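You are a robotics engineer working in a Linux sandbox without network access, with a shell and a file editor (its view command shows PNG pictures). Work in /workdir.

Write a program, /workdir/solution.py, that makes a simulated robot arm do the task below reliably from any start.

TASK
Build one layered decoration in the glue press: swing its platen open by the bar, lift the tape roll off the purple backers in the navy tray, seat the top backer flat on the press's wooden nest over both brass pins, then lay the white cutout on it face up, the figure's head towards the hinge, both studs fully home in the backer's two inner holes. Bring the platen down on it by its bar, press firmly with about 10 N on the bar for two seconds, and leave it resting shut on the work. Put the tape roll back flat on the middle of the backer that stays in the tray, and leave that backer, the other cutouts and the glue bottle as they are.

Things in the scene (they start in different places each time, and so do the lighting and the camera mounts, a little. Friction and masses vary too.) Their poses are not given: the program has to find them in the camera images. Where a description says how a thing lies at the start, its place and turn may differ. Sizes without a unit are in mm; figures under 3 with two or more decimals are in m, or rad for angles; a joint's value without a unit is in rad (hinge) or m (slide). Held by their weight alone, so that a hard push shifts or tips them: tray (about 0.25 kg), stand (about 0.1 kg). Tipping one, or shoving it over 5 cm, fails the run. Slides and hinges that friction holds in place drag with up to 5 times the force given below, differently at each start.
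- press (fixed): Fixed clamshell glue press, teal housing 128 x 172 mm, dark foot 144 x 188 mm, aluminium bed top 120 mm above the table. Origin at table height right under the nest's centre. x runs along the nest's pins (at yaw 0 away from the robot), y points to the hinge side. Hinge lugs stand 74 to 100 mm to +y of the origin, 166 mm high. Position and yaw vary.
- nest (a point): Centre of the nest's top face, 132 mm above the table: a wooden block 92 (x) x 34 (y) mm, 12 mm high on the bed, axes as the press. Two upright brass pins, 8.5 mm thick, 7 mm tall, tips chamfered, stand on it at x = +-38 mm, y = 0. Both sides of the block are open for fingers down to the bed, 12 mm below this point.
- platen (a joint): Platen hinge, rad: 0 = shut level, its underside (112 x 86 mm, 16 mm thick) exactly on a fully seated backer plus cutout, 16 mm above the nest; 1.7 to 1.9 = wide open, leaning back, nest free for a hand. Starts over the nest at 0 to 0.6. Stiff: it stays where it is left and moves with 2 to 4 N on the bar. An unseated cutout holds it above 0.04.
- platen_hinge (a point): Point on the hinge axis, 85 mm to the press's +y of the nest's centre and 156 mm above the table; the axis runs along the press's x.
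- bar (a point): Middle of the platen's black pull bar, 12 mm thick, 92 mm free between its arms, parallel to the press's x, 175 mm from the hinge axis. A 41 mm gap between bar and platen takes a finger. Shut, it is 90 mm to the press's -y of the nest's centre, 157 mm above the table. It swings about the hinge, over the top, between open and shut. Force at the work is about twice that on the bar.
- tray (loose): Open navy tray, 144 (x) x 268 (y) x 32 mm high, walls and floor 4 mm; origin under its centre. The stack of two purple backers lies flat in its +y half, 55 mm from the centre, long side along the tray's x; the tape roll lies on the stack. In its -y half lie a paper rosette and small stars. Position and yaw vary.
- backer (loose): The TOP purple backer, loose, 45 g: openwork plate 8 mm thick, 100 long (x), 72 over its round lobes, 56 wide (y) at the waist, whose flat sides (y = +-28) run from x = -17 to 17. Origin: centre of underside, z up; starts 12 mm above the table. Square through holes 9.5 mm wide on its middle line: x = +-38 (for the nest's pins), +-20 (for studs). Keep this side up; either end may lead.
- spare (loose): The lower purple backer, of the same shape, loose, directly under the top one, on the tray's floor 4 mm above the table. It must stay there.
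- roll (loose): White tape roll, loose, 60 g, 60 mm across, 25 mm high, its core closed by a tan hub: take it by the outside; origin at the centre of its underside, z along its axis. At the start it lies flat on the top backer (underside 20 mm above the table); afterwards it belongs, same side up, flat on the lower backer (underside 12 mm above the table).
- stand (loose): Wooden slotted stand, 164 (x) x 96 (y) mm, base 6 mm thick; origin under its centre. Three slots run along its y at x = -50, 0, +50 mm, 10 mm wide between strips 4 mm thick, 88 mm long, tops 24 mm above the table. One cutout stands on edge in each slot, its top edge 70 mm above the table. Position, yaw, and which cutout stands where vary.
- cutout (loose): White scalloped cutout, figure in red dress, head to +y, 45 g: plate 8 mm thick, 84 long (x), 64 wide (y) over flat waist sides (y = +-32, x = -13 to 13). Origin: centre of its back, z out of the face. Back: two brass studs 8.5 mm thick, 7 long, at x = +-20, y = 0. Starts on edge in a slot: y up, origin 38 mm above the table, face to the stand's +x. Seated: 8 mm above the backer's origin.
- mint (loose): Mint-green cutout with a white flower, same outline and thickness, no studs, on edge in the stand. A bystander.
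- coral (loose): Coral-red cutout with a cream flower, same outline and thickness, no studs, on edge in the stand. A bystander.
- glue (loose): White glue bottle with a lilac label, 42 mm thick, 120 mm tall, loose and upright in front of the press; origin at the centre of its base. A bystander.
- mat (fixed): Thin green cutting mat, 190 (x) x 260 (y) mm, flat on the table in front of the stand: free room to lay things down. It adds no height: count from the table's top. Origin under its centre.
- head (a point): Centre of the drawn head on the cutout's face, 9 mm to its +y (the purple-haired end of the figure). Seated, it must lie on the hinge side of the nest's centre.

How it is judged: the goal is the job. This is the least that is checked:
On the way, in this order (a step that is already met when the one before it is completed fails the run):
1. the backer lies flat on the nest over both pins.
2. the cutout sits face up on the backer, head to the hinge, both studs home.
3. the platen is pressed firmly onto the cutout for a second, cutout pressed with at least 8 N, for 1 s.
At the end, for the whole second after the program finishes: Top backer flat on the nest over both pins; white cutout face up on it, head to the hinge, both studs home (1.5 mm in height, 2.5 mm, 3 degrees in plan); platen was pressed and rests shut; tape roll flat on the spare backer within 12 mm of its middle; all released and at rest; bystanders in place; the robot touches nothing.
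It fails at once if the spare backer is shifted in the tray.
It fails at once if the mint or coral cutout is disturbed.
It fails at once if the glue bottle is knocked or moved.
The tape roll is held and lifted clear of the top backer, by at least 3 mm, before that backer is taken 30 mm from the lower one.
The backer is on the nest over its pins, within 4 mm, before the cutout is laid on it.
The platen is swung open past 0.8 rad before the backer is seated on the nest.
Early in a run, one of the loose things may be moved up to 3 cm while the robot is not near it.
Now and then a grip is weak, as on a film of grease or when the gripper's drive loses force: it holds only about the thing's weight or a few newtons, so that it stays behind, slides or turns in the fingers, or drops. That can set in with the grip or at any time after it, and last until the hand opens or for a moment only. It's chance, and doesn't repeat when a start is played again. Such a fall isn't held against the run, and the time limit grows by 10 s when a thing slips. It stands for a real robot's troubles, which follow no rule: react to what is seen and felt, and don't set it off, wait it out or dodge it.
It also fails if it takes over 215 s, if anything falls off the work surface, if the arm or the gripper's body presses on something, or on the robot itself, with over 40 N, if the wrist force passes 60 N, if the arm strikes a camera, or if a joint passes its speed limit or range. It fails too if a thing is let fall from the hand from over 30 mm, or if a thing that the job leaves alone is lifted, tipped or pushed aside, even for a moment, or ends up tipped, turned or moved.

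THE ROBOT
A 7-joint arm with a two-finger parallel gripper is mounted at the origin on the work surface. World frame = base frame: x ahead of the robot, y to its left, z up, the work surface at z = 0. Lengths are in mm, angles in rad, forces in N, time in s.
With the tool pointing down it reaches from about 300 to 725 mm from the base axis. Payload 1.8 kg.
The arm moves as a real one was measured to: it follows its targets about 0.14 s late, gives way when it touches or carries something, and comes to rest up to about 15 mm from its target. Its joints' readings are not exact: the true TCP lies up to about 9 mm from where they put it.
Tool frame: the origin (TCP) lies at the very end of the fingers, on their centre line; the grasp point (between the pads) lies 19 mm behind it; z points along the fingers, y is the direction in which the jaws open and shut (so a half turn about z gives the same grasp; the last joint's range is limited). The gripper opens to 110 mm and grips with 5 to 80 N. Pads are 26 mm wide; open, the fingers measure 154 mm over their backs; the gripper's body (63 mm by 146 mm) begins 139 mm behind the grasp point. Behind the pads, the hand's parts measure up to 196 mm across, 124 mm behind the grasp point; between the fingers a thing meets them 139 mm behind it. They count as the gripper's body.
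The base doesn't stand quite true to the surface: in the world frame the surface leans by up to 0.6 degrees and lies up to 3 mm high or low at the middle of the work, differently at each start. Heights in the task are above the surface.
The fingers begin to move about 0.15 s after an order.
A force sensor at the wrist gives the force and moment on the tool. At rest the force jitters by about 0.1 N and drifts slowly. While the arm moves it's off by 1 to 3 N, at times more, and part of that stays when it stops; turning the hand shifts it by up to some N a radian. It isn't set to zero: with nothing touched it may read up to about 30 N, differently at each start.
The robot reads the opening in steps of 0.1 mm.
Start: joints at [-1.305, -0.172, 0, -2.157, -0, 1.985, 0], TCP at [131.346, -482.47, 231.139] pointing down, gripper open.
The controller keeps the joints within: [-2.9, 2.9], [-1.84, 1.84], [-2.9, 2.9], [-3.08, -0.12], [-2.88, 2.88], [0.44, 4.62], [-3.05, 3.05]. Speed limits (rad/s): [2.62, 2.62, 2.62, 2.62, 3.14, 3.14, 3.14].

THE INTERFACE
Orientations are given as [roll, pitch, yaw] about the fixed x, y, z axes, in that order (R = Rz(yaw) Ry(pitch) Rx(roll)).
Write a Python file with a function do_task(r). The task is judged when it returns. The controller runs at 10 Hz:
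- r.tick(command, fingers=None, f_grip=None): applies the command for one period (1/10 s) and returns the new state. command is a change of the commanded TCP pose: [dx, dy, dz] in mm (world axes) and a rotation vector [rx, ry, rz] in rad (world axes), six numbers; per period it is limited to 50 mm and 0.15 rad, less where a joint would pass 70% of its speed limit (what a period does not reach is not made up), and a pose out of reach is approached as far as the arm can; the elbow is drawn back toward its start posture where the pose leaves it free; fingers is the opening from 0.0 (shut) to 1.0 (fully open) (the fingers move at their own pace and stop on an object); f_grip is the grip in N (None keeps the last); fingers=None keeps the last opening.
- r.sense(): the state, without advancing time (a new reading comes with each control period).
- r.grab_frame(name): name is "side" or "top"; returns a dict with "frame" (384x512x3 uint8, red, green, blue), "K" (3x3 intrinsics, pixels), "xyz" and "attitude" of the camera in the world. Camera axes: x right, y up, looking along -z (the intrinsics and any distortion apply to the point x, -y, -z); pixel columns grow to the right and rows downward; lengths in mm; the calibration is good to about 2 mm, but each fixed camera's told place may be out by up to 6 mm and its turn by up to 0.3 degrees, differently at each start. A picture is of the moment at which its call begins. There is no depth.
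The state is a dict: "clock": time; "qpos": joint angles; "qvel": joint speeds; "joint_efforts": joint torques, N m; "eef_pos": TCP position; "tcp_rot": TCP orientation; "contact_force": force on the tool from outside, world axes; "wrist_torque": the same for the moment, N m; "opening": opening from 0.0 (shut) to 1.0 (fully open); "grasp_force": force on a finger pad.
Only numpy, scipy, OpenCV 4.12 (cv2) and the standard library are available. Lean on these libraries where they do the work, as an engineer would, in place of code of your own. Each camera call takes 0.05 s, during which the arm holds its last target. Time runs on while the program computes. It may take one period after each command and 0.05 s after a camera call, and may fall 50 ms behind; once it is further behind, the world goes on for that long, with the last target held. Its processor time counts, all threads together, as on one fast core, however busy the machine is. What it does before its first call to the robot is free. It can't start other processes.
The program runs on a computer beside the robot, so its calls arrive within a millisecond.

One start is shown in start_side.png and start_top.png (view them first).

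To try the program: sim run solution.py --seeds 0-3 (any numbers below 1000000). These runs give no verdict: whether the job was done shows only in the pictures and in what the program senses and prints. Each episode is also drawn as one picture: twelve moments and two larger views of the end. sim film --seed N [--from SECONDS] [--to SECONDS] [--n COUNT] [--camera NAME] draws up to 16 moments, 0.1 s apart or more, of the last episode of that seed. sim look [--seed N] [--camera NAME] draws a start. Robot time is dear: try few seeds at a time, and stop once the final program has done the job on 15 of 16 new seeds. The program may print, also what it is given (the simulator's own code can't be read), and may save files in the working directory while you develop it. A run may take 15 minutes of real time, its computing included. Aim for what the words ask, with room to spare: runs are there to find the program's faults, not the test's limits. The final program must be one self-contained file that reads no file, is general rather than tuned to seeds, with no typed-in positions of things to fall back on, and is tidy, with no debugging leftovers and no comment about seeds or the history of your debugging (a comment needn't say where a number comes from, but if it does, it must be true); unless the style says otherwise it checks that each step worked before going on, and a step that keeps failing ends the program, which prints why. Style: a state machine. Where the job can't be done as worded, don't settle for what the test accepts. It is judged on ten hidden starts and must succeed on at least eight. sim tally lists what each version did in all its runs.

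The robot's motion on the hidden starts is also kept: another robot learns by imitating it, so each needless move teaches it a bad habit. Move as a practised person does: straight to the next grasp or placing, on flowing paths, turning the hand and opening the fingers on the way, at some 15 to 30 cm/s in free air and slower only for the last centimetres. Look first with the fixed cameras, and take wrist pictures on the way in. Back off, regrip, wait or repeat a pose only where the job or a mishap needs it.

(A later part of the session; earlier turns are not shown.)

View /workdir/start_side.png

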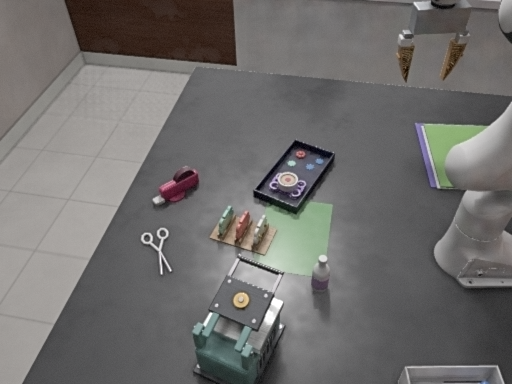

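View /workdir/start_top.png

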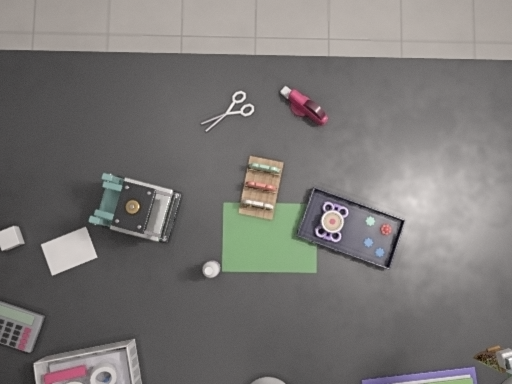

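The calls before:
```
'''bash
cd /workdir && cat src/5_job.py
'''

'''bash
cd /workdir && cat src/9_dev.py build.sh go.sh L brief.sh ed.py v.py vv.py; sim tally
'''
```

```text


# ---------------------------------------------------------------- the job

BAR_TILT, WIDE_OPEN = 0.35, 1.86
BAR_FORCE, WORK_FORCE = 10.0, 7.0  # on the bar: in all, and at least so much beyond the hinge's drag
LAY_TILT, PINCH_DEPTH = 0.66, 22
# For each part: its width in the jaws, the opening on the way in, the fingertips' height over its underside, the grip.
GRIPS = {"roll": (60, 80, 4, 25), "backer": (56, 72, 1.8, 45), "cutout": (64, 84, -3, 45)}
MOST_MISHAPS, TIME_LIMIT = 4, 205


def box_distance(points, pose, half):
    local = (points[..., :2] - pose[:2, 3]) @ pose[:2, :2]
    return np.linalg.norm(np.maximum(abs(local) - half, 0), axis=-1)


def tilt_of(pose):
    return np.arccos(min(abs(pose[2, 2]), 1.0))


def wrist_turn(pose):
    """Roughly the last joint's angle for a hand pose."""
    return wrap(np.arctan2(pose[1, 3], pose[0, 3]) - yaw_of(pose))


class Job:
    """Each state is a method that does one step and returns the next state's name, or raises a Mishap."""

    def __init__(self, robot):
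        self.known = Calibration()
        self.arm = Arm(robot, self.known)
        self.scene = Scene(robot, self.known, self.arm)
        self.in_hand = None  # the held part's pose in the tool's frame
        self.seated = {}  # for each seated part, the joints and its pose in the hand when it went home
        self.pressed = False

    def run(self):
        state, mishaps = "survey", Counter()
        while state != "done":
            if self.arm.state["clock"] > TIME_LIMIT:
                print(f"Stopped before {state}: out of time.")
                return
            print(f"{self.arm.state['clock']:5.1f} s  {state}")
            try:
                state = getattr(self, state)()
            except Mishap as mishap:
                mishaps[state] += 1
                self.arm.brake()
                if mishap.resume is None or mishaps[state] >= MOST_MISHAPS:
                    self.arm.held = None
                    self.arm.run()
                    print(f"Stopped in {state}: {mishap}.")
                    return
                print(f"         {mishap}")
                state = mishap.resume
        print("The decoration is pressed and the roll is back.")

    # ------------------------------------------------------------ room to move

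    def obstacles(self, points, skip=None):
        """(plan distance from the points, height) of each thing on the table."""
        known, plan = self.known, points[..., :2]
        found = [(box_distance(points, known.pose("spare") @ frame((0, -55, 0)), (78, 138)), 32),
                 (box_distance(points, known.pose("stand"), (82, 48)), 24),
                 (box_distance(points, known.pose("stand"), (56, 44)), 70),
                 (box_distance(points, known.pose("press") @ frame((0, 10, 0)), (72, 106)), 150),
                 (np.linalg.norm(plan - self.scene.glue, axis=-1) - 28, 120)]
        if skip != "roll":
            roll = known.pose("roll")
            found.append((np.linalg.norm(plan - roll[:2, 3], axis=-1) - 30, roll[2, 3] + 25))
        return found

    def clearance(self, points, skip=None):
        """Least distance from each row of points to the things on the table."""
        return np.min([np.maximum(distance, points[..., 2] - top) for distance, top in self.obstacles(points, skip)],
                      axis=(0, -1))

    def mat_spots(self, margin):
        return apply(self.scene.mat, corners(np.linspace(margin - 130, 130 - margin, 15),
                                             np.linspace(margin - 95, 95 - margin, 9), (0,)))

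    def travel(self, goal, hang=0.0, leave=25.0, height=0.0):
        """Goes to the goal in one rounded path: up by `leave` at least, over what is in the way, and down.

        `hang` is how far the load reaches below the fingertips.
        """
        arm = self.arm
        start = arm.goal
        line = np.linspace(start[:3, 3], goal[:3, 3], 25)
        floor = np.max([np.where(distance < 68 + top / 6, top + hang + 18, 0)
                        for distance, top in self.obstacles(line, arm.held and arm.held[0])], axis=0)
        floor *= np.linalg.norm(line[-1, :2] - line[0, :2]) > 40
        height = max(height, floor.max(), goal[2, 3] if goal[2, 3] > start[2, 3] else 0)
        urgent = max(leave, floor[:6].max() - start[2, 3])
        rise, overlap = max(height - start[2, 3], leave) * (urgent > 0), 0.25
        if rise:
            arm.stroke(raised(start, rise), overlap)
            duration, ramp = timing(rise / CRUISE)
            overlap += duration * sum(rise * ease(share, ramp) > urgent for share in np.linspace(0, 1, 20)) / 20
        over = raised(goal, max(height - goal[2, 3], 0))
        if abs(wrist_turn(over) - wrist_turn(start)) > 2.6:
            arm.stroke(nudged(arm.goal, (0, 0, (wrist_turn(start) - wrist_turn(over)) / 2)), overlap)
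        arm.stroke(over, overlap)
        if over[2, 3] > goal[2, 3] + 0.5:
            arm.stroke(goal, overlap=0.55)

    def step_aside(self):
        """Lifts the hand and draws it back to the robot's right, so that both cameras see all the work."""
        self.travel(upright((250, -300, 200), -0.6), leave=40, height=200)
        self.arm.run()

    # ------------------------------------------------------------ touch and grip

    def feel_down(self, depth, speed=20, threshold=2.5):
        """Creeps on down from the current goal; tells whether something was touched."""
        arm = self.arm
        duration = depth / speed
        arm.add(lambda share: np.array([0, 0, -depth * share, 0, 0, 0]), duration, overlap=0.2)
        history = []
        while arm.remaining > 0.03:
            arm.tick()
            history.append((arm.force[2], arm.integral))
            if len(history) < 3:
                continue
            rise = arm.force[2] - np.median([force for force, _ in history[-8:-2]])
            lag = arm.pose[2, 3] - arm.reference(arm.time)[2, 3]
            creeping = arm.remaining < duration - 0.15
            if rise > 7 or creeping and (rise > 2 * threshold or rise > threshold and lag > 0.3 or lag > 5):
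                arm.integral = history[-3][1]
                arm.halt(arm.reference(arm.time)[:3, 3] + (0, 0, lag))
                print("touch", arm.pose[:3, 3].round(1), round(rise, 1), round(lag, 1))  # DEV
                return True
        return False

    def descend(self, goal, tolerance):
        """The last stretch to a grip; stops short if a finger lands on something."""
        arm = self.arm
        arm.stroke(goal, overlap=0.4, speed=100)
        rest = arm.force[2]
        while arm.remaining > 0.03:
            integral = arm.integral
            arm.tick()
            if arm.force[2] - rest > 7:
                arm.integral = integral
                arm.halt(arm.pose[:3, 3] + (0, 0, 1))
        arm.settle(tolerance)

    def clench(self, name, width, squeeze):
        """Closes the jaws on a thing, once more if the grip feels weak."""
        arm = self.arm
        arm.squeeze = squeeze
        for _ in range(2):
            for arm.jaws in (width + 4, width - 2):
                arm.tick()
            arm.jaws = 0
            for _ in range(8):
                before = arm.opening
                arm.tick()
                if abs(arm.opening - before) < 0.15 and arm.opening < width + 6:
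                    break
            print("clench", round(arm.opening, 1), round(arm.state["grasp_force"], 1))  # DEV
            if not -6 < arm.opening - width < 3:
                raise Mishap(f"the jaws did not close on the {name}", f"find_{name}")
            if arm.state["grasp_force"] > squeeze / 2:
                break
            arm.jaws = width + 14
            arm.wait(0.4)
        arm.held = name, arm.opening

    def release(self, opening):
        arm = self.arm
        arm.held = None
        if arm.push.any():
            arm.halt()
            arm.push = arm.push * 0.4
            arm.tick()
            arm.push = np.zeros(3)
        arm.jaws = opening
        arm.wait(0.3)
        arm.yielding = RIGID
        arm.halt()

    def grip_pose(self, thing, turn):
        return self.known.pose(thing) @ flat(0, 0, GRIPS[thing][2], turn) @ frame(rotation=DOWN)

    def grasp(self, thing, turn):
        """Closes on a part that lies between the fingers and notes how it sits in them."""
        width, _, _, squeeze = GRIPS[thing]
        self.clench(thing, width, squeeze)
        pose = np.linalg.inv(self.arm.pose) @ self.known.pose(thing)
        print("grasp", pose[:3, 3].round(2))  # DEV
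        self.in_hand = frame((pose[0, 3], 0, pose[2, 3]),
                             rot(y=np.arctan2(-pose[0, 2], -pose[2, 2])) @ DOWN @ rot(z=-turn))

    def pick(self, thing, turn):
        """Takes a part from above, the jaws turned by `turn` from across its waist."""
        arm = self.arm
        self.travel(self.grip_pose(thing, turn) @ frame((0, 0, -THICKNESS[thing] - 26)), leave=self.leave())
        arm.run(0.9)
        arm.jaws = GRIPS[thing][1]
        arm.run(0.25)
        self.scene.sight_hand()
        self.descend(self.grip_pose(thing, turn), 2.0 if thing == "roll" else 0.8)
        self.grasp(thing, turn)

    def leave(self):
        """How far the empty hand must rise to be clear of what it has just let go of."""
        return max(30.0 - self.arm.goal[2, 3], 0.0)

    def roll_turn(self, yaw):
        """The turn that takes the roll with the hand at `yaw`, or, if the roll leans, by its level diameter."""
        roll = self.known.pose("roll")
        if tilt_of(roll) > 0.1:
            yaw += wrap(np.arctan2(roll[1, 2], roll[0, 2]) - yaw, np.pi)
        local = roll[:3, :3].T @ (np.cos(yaw), np.sin(yaw), 0)
        return np.arctan2(local[1], local[0])

    def set_roll_down(self, position):
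        target = flat(*position, yaw_of(self.known.pose("spare")) - 0.5)
        hand = upright(position, yaw_of(target)) @ frame(-self.in_hand[:3, 3])
        self.travel(raised(hand, 11), hang=self.in_hand[2, 3], leave=10)
        self.arm.run(0.5)
        if not self.feel_down(20):
            raise Mishap("there is nothing under the roll", None)
        self.known.put("roll", flat(*(self.arm.pose @ self.in_hand)[:2, 3], position[2], 0))
        self.release(GRIPS["roll"][1])

    # ------------------------------------------------------------ seating a part

    def seat_pose(self, thing):
        """Where the part belongs; the cutout goes where the hand felt the backer go home."""
        if "backer" not in self.seated:
            return raised(self.known.pose("press"), NEST_TOP)
        q, in_hand = self.seated["backer"]
        backer, press = self.known.tcp(q) @ in_hand, self.known.pose("press")
        yaw = yaw_of(press) + wrap(yaw_of(backer) - yaw_of(press), np.pi)
        return flat(*backer[:2, 3], backer[2, 3] + PLATE * (thing == "cutout"), yaw)

    def seating_hand(self, thing):
        return self.seat_pose(thing) @ np.linalg.inv(self.in_hand)

    def bear_down(self):
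        """Pushes the part down, letting the chamfers steer it, until it sinks no more."""
        arm = self.arm
        arm.yielding, arm.push = SOFT, np.array([0, 0, -7.0])
        heights = []
        while len(heights) < 15 and (len(heights) < 4 or heights[-3] - heights[-1] > 0.15):
            arm.halt()
            arm.tick()
            heights.append(arm.pose[2, 3])
            print("  seat", between(self.target, arm.pose).round(3), arm.force.round(1))  # DEV

    def feel_around(self):
        """Slides the part in a widening spiral; tells whether it dropped in or is held from all sides."""
        arm = self.arm
        arm.yielding, arm.push = SOFT_IN_HEIGHT, np.array([0, 0, -4.0])
        start, integral, strayed = arm.pose, arm.integral, 0.0

        def spiral(share):
            radius, angle = 6.5 * np.sqrt(share), 22 * np.sqrt(share)
            return np.array([radius * np.cos(angle), radius * np.sin(angle), 0, 0, 0, 0.015 * np.sin(45 * share)])

        arm.add(spiral, 9.0)
        found = False
        while arm.remaining > 0.03 and not found:
            arm.tick()
            offset = between(start, arm.pose)
            strayed = max(strayed, np.linalg.norm(offset[:2]))
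            missed = np.linalg.norm(between(arm.pose, arm.reference(arm.time))[:2])
            found = offset[2] < -2.5 or (missed > 2.5 and strayed < 1.3 and arm.remaining < 6.5)
            print("  spiral", between(self.target, arm.pose).round(2), between(self.target, arm.reference(arm.time))[:2].round(1), arm.force.round(1))  # DEV
        arm.integral = integral
        arm.halt()
        return found

    def seat(self, thing):
        """Carries the part to the nest and lowers it home."""
        arm, scene = self.arm, self.scene
        hang = self.in_hand[2, 3] + PIN * (thing == "cutout")
        self.travel(raised(self.seating_hand(thing), PIN + 20), hang, leave=8)
        arm.run(0.25)
        scene.sight_hand()
        target = self.seating_hand(thing)
        self.target = target  # DEV
        target = nudged(target, DEV.miss(thing))  # DEV
        arm.stroke(raised(target, PIN + 4), overlap=0.3, speed=60)
        if not self.feel_down(PIN + 14, speed=15):
            raise Mishap(f"there is nothing under the {thing}", None)
        first = arm.pose[2, 3]
        self.bear_down()
        if arm.pose[2, 3] > max(target[2, 3] + 3.2, first - 4):
            if not self.feel_around():
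                raise Mishap(f"the {thing} does not go home", f"seat_{thing}")
            self.bear_down()
        scene.look("side")  # DEV
        self.seated[thing] = arm.q, self.in_hand
        self.release(GRIPS[thing][0] + 11)

    def is_seated(self, thing, pose):
        offset = between(self.seat_pose(thing), pose)
        return (np.linalg.norm(offset[:2]) < 3.5 and abs(offset[2]) < 3.5 and tilt_of(pose) < 0.08
                and abs(wrap(yaw_of(pose) - yaw_of(self.seat_pose(thing)), np.pi * (1 + (thing == "cutout")))) < 0.09)

    def check_seated(self, thing, views):
        sightings = self.scene.follow(thing, views, self.seat_pose(thing))
        if not sightings or not all(self.is_seated(thing, pose) for _, pose in sightings):
            raise Mishap(f"the {thing} does not look seated", f"find_{thing}")

    # ------------------------------------------------------------ working the platen

    def reach_for_bar(self, depth):
        """Brings the open fingers to just above the bar; returns what gives the grip's pose."""
        def grip():
            press = self.known.pose("press")
            return upright(bar_point(press, self.scene.platen), yaw_of(press), BAR_TILT) @ frame((0, 0, depth))

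        arm = self.arm
        hover = grip() @ frame((0, 0, -depth - 28))
        beside = np.linalg.norm(between(arm.goal, hover)[:2]) < 200 and hover[2, 3] > arm.goal[2, 3]
        self.travel(hover, leave=max(hover[2, 3] - arm.goal[2, 3] - 70, 0) * beside)
        arm.run(1.0)
        arm.jaws = 38
        arm.run(0.25)
        return grip

    def take_bar(self, grip):
        arm = self.arm
        self.descend(grip, 3.0)
        self.bar_rest = arm.force
        arm.yielding = SOFT
        self.clench("bar", 12, 45)
        arm.halt()

    def bar_angle(self, depth):
        """The platen's angle if the bar lies `depth` behind the fingertips."""
        local = apply(np.linalg.inv(self.known.pose("press")) @ self.arm.pose, (0, 0, -depth)) - HINGE
        return np.arctan2(local[2], -local[1])

    def swing(self, end, depth):
        """Swings the gripped bar about the hinge; returns the hinge's drag as felt at the bar.

        The effort along the arc grows until the hand keeps up; across the arc the path gives way.
        """
        arm, press, start = self.arm, self.known.pose("press"), self.scene.platen
        sense, origin = np.sign(end - start), bar_point(press, start)
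        duration, ramp = timing(abs(end - start) * BAR_RADIUS / 160)
        duration, ramp = duration + 0.4, min(ramp * 1.3, 0.5)
        arm.add(lambda share: np.r_[bar_point(press, start + (end - start) * ease(share, ramp)) - origin, 0, 0, 0], duration)
        effort, drags, given = 0.0, [], np.zeros(6)
        while arm.remaining > 0.03:
            angle = self.scene.platen = self.bar_angle(depth)
            platen = platen_pose(press, angle)
            radial, tangent, felt = -platen[:3, 1], sense * platen[:3, 2], arm.force - self.bar_rest
            effort = np.clip(effort + 0.14 * between(arm.pose, arm.reference(arm.time))[:3] @ tangent, -3, 32)
            arm.push = effort * tangent
            give = np.r_[np.clip(0.3 * felt @ radial, -2, 2) * radial, 0, 0, 0]
            arm.base, arm.goal, given = moved(arm.base, give), moved(arm.goal, give), given + give
            if abs(angle - end) > 0.1:
                drags.append(-felt @ tangent)
            if np.linalg.norm(given) > 28 or np.linalg.norm(felt) > 40 or arm.opening > 20:
                raise Mishap("the bar does not follow the hand", "find_bar")
            arm.tick()
            print("  swing", np.round([angle, np.linalg.norm(given), effort, -felt @ tangent, felt @ radial, arm.opening], 2))  # DEV
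        return float(np.median(drags[-9:])) if len(drags) > 5 else None

    def leave_bar(self):
        self.release(38)
        self.arm.stroke(self.arm.goal @ frame((0, 0, -48)))

    # ------------------------------------------------------------ states: the job

    def survey(self):
        scene = self.scene
        views = scene.look()
        scene.find_press(views)
        scene.find_stack(views)
        scene.find_stand(views[1])
        scene.find_mat(views[1])
        scene.find_glue(views)
        return "open_platen"

    def open_platen(self):
        grip = self.reach_for_bar(25)
        self.scene.sight_hand()
        self.take_bar(grip())
        self.drag = self.swing(WIDE_OPEN, 25)
        self.leave_bar()
        if "cutout" in self.seated:
            return "find_cutout"
        if self.bar_angle(25) < 1.7:
            raise Mishap("the platen did not swing wide open", "find_bar")
        top, = self.scene.look("top")
        self.scene.find_stack([top])
        return "lift_roll"

    def lift_roll(self):
        """Takes the roll, first touching the backer beside it to learn the height of the stack."""
        arm, scene, known = self.arm, self.scene, self.known
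        turn = self.roll_turn(yaw_of(known.pose("backer")) - 1.15)
        self.travel(raised(self.grip_pose("roll", turn), 50), leave=0, height=arm.goal[2, 3] * 0.45)
        arm.run(1.2)
        arm.jaws = GRIPS["roll"][1]
        arm.run(0.25)
        view = scene.sight_hand()
        before = known.pose("roll")
        sightings = scene.follow("roll", [view], before)
        if not sightings or np.linalg.norm(between(before, sightings[0][1])[:2]) > 7:
            raise Mishap("the roll is not where it was", "look_again")
        scene.record("roll", sightings, 20, fresh=False)
        arm.stroke(raised(self.grip_pose("roll", turn), 9), overlap=0.3, speed=100)
        if not self.feel_down(24) or not known.touched(arm.q, TRAY_FLOOR + 2 * PLATE):
            raise Mishap("the backer under the roll is not at its height", "look_again")
        arm.stroke(self.grip_pose("roll", turn))
        arm.run()
        self.grasp("roll", turn)
        views = scene.look()
        sightings = scene.find_platen(views, [scene.platen])
        if scene.platen < 1.7:
            raise Mishap("the platen is not wide open", "find_bar")
        scene.record("press", sightings, NEST_TOP, fresh=False)
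        scene.find_glue(views)
        scene.follow_stand(views[0], reach=36)
        return "park_roll"

    def park_roll(self):
        spots = self.mat_spots(33)
        room = self.clearance(spots[:, None] + np.c_[circle(0, 0, 45), np.zeros(14)], skip="roll")
        cost = (0.8 * np.linalg.norm(spots - self.known.pose("spare")[:3, 3], axis=1)
                - np.linalg.norm(spots - self.scene.mat[:3, 3], axis=1) + 20 * np.maximum(30 - room, 0))
        self.set_roll_down(spots[np.argmin(cost)])
        sightings = self.scene.follow("backer", self.scene.look(), self.known.pose("backer"))
        if not sightings:
            raise Mishap("the backer is not where it was", "find_backer")
        self.scene.record("backer", sightings, PLATE)
        self.known.put("spare", raised(self.known.pose("backer"), -PLATE))
        return "pick_backer"

    def pick_backer(self):
        backer = self.known.pose("backer")
        if abs(wrap(yaw_of(backer) - yaw_of(self.known.pose("press")))) > np.pi / 2:
            self.known.poses["backer"] = backer @ flat(0, 0, 0, np.pi)
        self.seated.pop("backer", None)
        self.pick("backer", 0)
        return "seat_backer"

    def seat_backer(self):
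        self.seat("backer")
        return "draw_cutout"

    def draw_cutout(self):
        """Pinches the white cutout by its top edge and draws it out of its slot."""
        arm, scene = self.arm, self.scene

        def grip():
            stand = self.known.pose("stand")
            return upright(apply(stand, (scene.slot, 0, 70 - PINCH_DEPTH)), yaw_of(stand) + np.pi / 2)

        scene.follow_stand(*scene.look("top"), reach=36)
        self.travel(raised(grip(), PINCH_DEPTH + 24), leave=14)
        arm.run(1.0)
        arm.jaws = 28
        arm.run(0.25)
        view = scene.sight_hand()
        scene.follow_stand(view)
        self.descend(grip(), 0.8)
        self.check_seated("backer", [view, *scene.look("top")])
        self.clench("cutout", PLATE, 25)
        self.reach = arm.pose[2, 3] - 6
        return "lay_cutout"

    def plan_laying(self):
        """A spot on the mat for the cutout's lower edge and a turn, with room for the leaning and the upright hand."""
        hand = np.vstack([corners((-30, 30), (y,), (z,)) for y, z in
                          ((-50, 0), (-70, -40), (-90, -80), (-98, -140), (-75, -230))]
                         + [corners((-80, 80), (0,), (-250, -300, -350))])
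        regrip = np.vstack([corners((-46, 0, 46), (-15, 32, 80), (0,)), corners((-20, 20), (-55, 115), (80, 120))])
        spots, options = self.mat_spots(35), []
        for turn in np.arange(-0.2, 1.0, 0.15):
            pose = upright((0, 0, 0), turn, -LAY_TILT) @ frame((0, 0, -self.reach))
            room = self.clearance(spots[:, None] + np.vstack([apply(pose, hand), apply(flat(0, 0, 0, turn), regrip)]))
            wrist = np.linalg.norm((spots + apply(pose, (0, 0, -TOOL)))[:, :2], axis=1)
            cost = (np.linalg.norm(spots - self.known.pose("stand")[:3, 3], axis=1) + 20 * np.maximum(30 - room, 0)
                    + 10 * np.maximum(320 - wrist, 0) + 40 * abs(turn - 0.4))
            best = np.argmin(cost)
            options.append((cost[best], turn, *spots[best]))
            print("  lay", np.round([*options[-1], room[best], wrist[best]], 2))  # DEV
        _, turn, *spot = min(options)
        return flat(*spot, turn)

    def lay_cutout(self):
        """Leans the cutout's lower edge on the mat and lets it down on its back along the opening finger."""
        arm = self.arm
        edge = self.plan_laying()
        target = upright(edge[:3, 3], yaw_of(edge), -LAY_TILT) @ frame((0, -4, -self.reach))
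        self.travel(raised(target, 13), hang=self.reach, leave=50)
        arm.run(0.5)
        if not self.feel_down(24, threshold=2.0):
            raise Mishap("there is nothing under the cutout", None)
        arm.held = None
        for arm.jaws in np.linspace(14, 98, 8):
            arm.tick()
        arm.wait(0.1)
        arm.stroke(moved(arm.goal, np.r_[edge[:3, :3] @ (0, 20, 24), 0, 0, 0]))
        arm.run(0.15)
        sightings = self.scene.follow("cutout", self.scene.look(), edge @ frame((0, 28, PIN)), spread=(-9, -3, 3, 9))
        if not sightings:
            raise Mishap("the cutout does not lie where it was laid", "find_cutout")
        self.scene.record("cutout", sightings, PLATE)
        return "pick_cutout"

    def pick_cutout(self):
        def strain(turn):
            seating = self.seat_pose("cutout") @ flat(0, 0, 0, turn)
            return max(abs(wrist_turn(self.grip_pose("cutout", turn))), abs(wrist_turn(seating)))

        self.seated.pop("cutout", None)
        self.pick("cutout", min((0, np.pi), key=strain))
        return "seat_cutout"

    def seat_cutout(self):
        self.seat("cutout")
        return "shut_platen"

    def shut_platen(self):
        grip = self.reach_for_bar(19)
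        view = self.scene.sight_hand()
        if self.scene.platen > 1.6:
            self.check_seated("cutout", [view, *self.scene.look("top")])
        self.take_bar(grip())
        self.drag = self.swing(0.02, 19) or self.drag
        return "press"

    def press(self):
        """Bears on the bar until it has stood still under the full force for two seconds."""
        arm = self.arm
        wanted, firm = max(BAR_FORCE, self.drag + WORK_FORCE), 0
        for _ in range(60):
            height, felt = arm.pose[2, 3], (arm.force - self.bar_rest)[2]
            arm.halt()
            arm.push = np.array([0, 0, np.clip(arm.push[2] - np.clip(0.4 * (wanted - felt), -2, 2), -36, 0)])
            arm.tick()
            print("  press", felt.round(1), arm.push.round(1), arm.pose[:3, 3].round(1), self.bar_angle(19).round(3))  # DEV
            firm = firm + 1 if felt > wanted - 1.5 and abs(arm.pose[2, 3] - height) < 0.3 else 0
            if self.bar_angle(19) < -0.12:
                raise Mishap("the fingers slide down the bar", "find_bar")
            if firm >= 2 / PERIOD:
                print(f"         pressed with {felt:.1f} N, the hinge's drag being {self.drag:.1f} N")
                self.leave_bar()
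                self.pressed, self.scene.platen = True, 0.0
                return "fetch_roll"
        raise Mishap("the bar does not take the force", "find_bar")

    def fetch_roll(self):
        scene, known = self.scene, self.known
        self.pick("roll", self.roll_turn(yaw_of(known.pose("spare")) - 0.5))
        views = scene.look()
        sightings = scene.follow("backer", views, known.pose("spare"))
        if sightings:
            scene.record("spare", sightings, PLATE)
        scene.find_platen(views, [0.0])
        return "return_roll"

    def return_roll(self):
        arm, scene = self.arm, self.scene
        home = raised(self.known.pose("spare"), PLATE)
        self.set_roll_down(home[:3, 3])
        arm.stroke(raised(arm.goal, 70))
        arm.run()
        sightings = scene.follow("roll", scene.look("side"), home)
        if not sightings or np.linalg.norm(between(home, sightings[0][1])[:2]) > 8:
            raise Mishap("the roll does not lie on the middle of the spare", "find_roll")
        if scene.platen > 0.045:
            self.pressed = False
            raise Mishap("the platen does not rest shut", "open_platen")
        return "done"

    # ------------------------------------------------------------ states: after a mishap

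    def look_again(self):
        self.step_aside()
        self.scene.find_stack(self.scene.look())
        return "lift_roll"

    def find_bar(self):
        arm, scene = self.arm, self.scene
        if arm.held and arm.held[0] == "roll":
            self.release(GRIPS["roll"][1])
            arm.stroke(raised(arm.goal, 40))
        else:
            self.leave_bar()
            arm.stroke(moved(arm.goal, np.array([0, -150, 30, 0, 0, 0])), overlap=0.3)
            arm.run()
            scene.find_platen(scene.look(), np.arange(0, 1.95, 0.1))
        return "shut_platen" if "cutout" in self.seated else "open_platen"

    def locate(self, thing):
        """Opens the hand and looks for a part, from out of the way if need be; files and returns its pose."""
        arm = self.arm
        arm.run()
        if arm.opening > 3:
            self.release(arm.opening + 12)
        pose = self.scene.search(thing, self.scene.look())
        if pose is None:
            self.step_aside()
            pose = self.scene.search(thing, self.scene.look())
        if pose is None:
            return None
        underside = pose[2, 3] - PIN * (thing == "cutout")
        level = min((0, TRAY_FLOOR, 12, 20, BED_TOP), key=lambda level: abs(level - underside))
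        if tilt_of(pose) < 0.09 and abs(level - underside) < 3.5:
            pose = flat(*pose[:2, 3], pose[2, 3] + level - underside, yaw_of(pose))
        if tilt_of(pose) > 0.8 or not 290 < np.linalg.norm(pose[:2, 3]) < 730:
            raise Mishap(f"the {thing} lies where the hand cannot take it", None)
        self.known.put(thing, pose)
        return pose

    def find_roll(self):
        pose = self.locate("roll")
        if pose is None:
            raise Mishap("the roll is nowhere to be seen right side up", "find_roll")
        if self.pressed:
            return "fetch_roll"
        if pose[2, 3] == 0:
            return "pick_backer"
        self.pick("roll", self.roll_turn(yaw_of(self.arm.goal)))
        return "park_roll"

    def find_backer(self):
        pose = self.locate("backer")
        if pose is None or np.linalg.norm(between(self.known.pose("spare"), pose)[:3]) < PLATE - 2:
            raise Mishap("the top backer is nowhere to be seen", "find_backer")
        return "draw_cutout" if "backer" in self.seated and self.is_seated("backer", pose) else "pick_backer"

    def find_cutout(self):
        pose = self.locate("cutout")
        if pose is None:
            raise Mishap("the cutout is nowhere to be seen face up", "find_cutout")
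        return "shut_platen" if "cutout" in self.seated and self.is_seated("cutout", pose) else "pick_cutout"


def do_task(r):
    Job(r).run()
```

```text


import pickle, time, traceback
np.set_printoptions(suppress=True, linewidth=200)
class Dev:
    def __init__(s): s.log=[];s.views=[];s.shows=[]
    def tick(s,a): s.log.append(dict(a.state,pose=a.pose,ref=a.reference(a.time),push=a.push.copy(),I=a.integral.copy(),sent=a.sent))
    def view(s,v,sc): s.views.append(dict(name=v.name,rgb=v.rgb,K=v.camera.K,cam=v.camera.pose,told=sc.known.told[v.name],state=sc.arm.state,tcp=sc.known.tcp(sc.arm.q),x=sc.known.x.copy(),poses={k:sc.known.pose(k) for k in sc.known.poses},screens=v.screens,platen=sc.platen))
    def show(s,ov,place,x):
        for o in ov:s.shows.append((o,place(x,o.view),s.log[-1]['clock'] if s.log else 0))
Dev.miss=lambda s,t:MISS.pop(t,(0,0,0))
MISS={}
DEV=Dev()
_do=do_task
def do_task(r):
    try:_do(r)
    except Exception: print(traceback.format_exc())
    finally:
        sh=[(t,o.view.rgb[o.low[1]:o.high[1],o.low[0]:o.high[0]],o.labels(p)) for o,p,t in DEV.shows]
        name='/workdir/data/run_%d.pkl'%round(DEV.views[0]['told'][1][0,3]*1000);print('saved',name)
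        pickle.dump((DEV.log,DEV.views,sh),open(name,'wb'))
cd /workdir; cat src/[0-8]*.py | grep -v '# DEV$' > solution.py; cat src/*.py > devsol.py
cd /workdir; sh build.sh; mkdir -p logs; sim run devsol.py --seeds $1 > logs/out.txt 2>&1
python3 - <<'P'
import re,os
t=open('/workdir/logs/out.txt').read()
for m in re.finditer(r'^seed (\d+): .*?(?=^seed \d+: |\Z)',t,re.S|re.M):
    open('/workdir/logs/%s.txt'%m[1],'w').write(m[0]);f=re.search(r'saved (\S+)',m[0])
    if f:os.replace(f[1],'/workdir/data/r%s.pkl'%m[1])
P
#!/bin/sh
sed 's/np.float..//g;s/array//g' /workdir/logs/$1.txt | grep -vE "${2:-XXXX}"
for s in "$@"; do ./L $s | grep -E "^seed|peaks|touch|grasp|  seat|pressed|Stopped|^ {12,}[a-z]|Trace|Error|find_|again|regrip|follow (backer|cutout)|platen [0-9-]" | awk '/  seat \[/{l=$0;next} {if(l)print l;l="";print}' ; done
class F:
    def __init__(s,n):s.n='/workdir/src/'+n;s.t=open(s.n).read()
    def r(s,a,b):
        assert s.t.count(a)>=1,a
        s.t=s.t.replace(a,b);return s
    def cut(s,a,b,new=''):
        i=s.t.index(a);j=s.t.index(b,i);s.t=s.t[:i]+new+s.t[j:];return s
    def w(s):open(s.n,'w').write(s.t)
from dev import *
from kin import plot
import sys
def load(s):return pickle.load(open('/workdir/data/r%s.pkl'%s,'rb'))
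def shows(sh,k=5):
    ims=[]
    for t,rgb,lab in sh:
        lab=cv2.resize(lab,None,fx=k/4,fy=k/4,interpolation=0);im=cv2.resize(rgb[...,::-1],lab.shape[::-1],interpolation=cv2.INTER_CUBIC)
        e=(lab!=np.roll(lab,1,0))|(lab!=np.roll(lab,1,1));im[e]=im[e]*.6+np.array([0,0,100]);cv2.putText(im,'%.1f'%t,(2,14),0,.5,(0,255,255));ims.append(im)
    return ims
if __name__=='__main__':
    log,views,sh=load(sys.argv[1]);a,b=(float(x) for x in sys.argv[2:4]) if len(sys.argv)>3 else (-1,999)
    sheet(shows([s for s in sh if a<=s[0]<=b],4))
    log=[l for l in log if a<=l['clock']<=b];t=[l['clock'] for l in log];P=np.array([l['pose'][:3,3] for l in log])
    plot([('pos',t,P),('err',t,np.array([l['pose'][:3,3]-l['ref'][:3,3] for l in log]).clip(-8,8)),('rot',t,[np.degrees(rotvec(l['pose'][:3,:3]@l['ref'][:3,:3].T)) for l in log]),('F',t,np.array([l['contact_force'] for l in log])-log[0]['contact_force']),('I',t,[l['I'] for l in log]),('speed',t,np.r_[0,np.linalg.norm(np.diff(P,axis=0),axis=1)/np.diff(t)]),('jaw',t,[(l['opening']*110,l['grasp_force']) for l in log])],'/tmp/b.png')
from v import *
log,views,sh=load(sys.argv[1]);a,b=(float(x) for x in sys.argv[2:4]) if len(sys.argv)>3 else (-1,999);k=float(sys.argv[4]) if len(sys.argv)>4 else 1.4
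ims=[]
for v in views:
    if a<=v['state']['clock']<=b:
        im=v['rgb'][...,::-1].copy();[cv2.drawContours(im,cv2.findContours(m,0,1)[0],-1,(0,255,255)) for m in v.get('screens',{}).values() if len(sys.argv)>5];im=im[110:320,70:420] if v['name']=='top' else im[80:350,150:380];im=cv2.resize(im,None,fx=k,fy=k,interpolation=cv2.INTER_CUBIC);cv2.putText(im,'%.1f'%v['state']['clock'],(2,14),0,.5,(0,255,255));ims.append(im)
sheet(ims,'/tmp/c.png')
version 1, probe0.py: 8 runs, on seeds 0-7; peak wrist force 0 N, highest fall 0 mm, largest shift of a thing to be left alone 0 mm
version 2, probe1.py: 1 runs, on seeds 0; peak wrist force 1 N, highest fall 0 mm, largest shift of a thing to be left alone 0 mm
version 3, devsol.py: 1 runs, on seeds 0; peak wrist force 6 N, highest fall 0 mm, largest shift of a thing to be left alone 0 mm
version 4, devsol.py: 1 runs, on seeds 0; peak wrist force 8 N, highest fall 0 mm, largest shift of a thing to be left alone 0 mm
version 5, devsol.py: 1 runs, on seeds 0; peak wrist force 8 N, highest fall 0 mm, largest shift of a thing to be left alone 0 mm
version 6, devsol.py: 1 runs, on seeds 0; peak wrist force 11 N, highest fall 0 mm, largest shift of a thing to be left alone 0 mm
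version 7, devsol.py: 1 runs, on seeds 1; peak wrist force 16 N, highest fall 0 mm, largest shift of a thing to be left alone 0 mm
version 8, devsol.py: 4 runs, on seeds 2-5; peak wrist force 16 N, highest fall 0 mm, largest shift of a thing to be left alone 1 mm
The program as it stands hasn't run.
```

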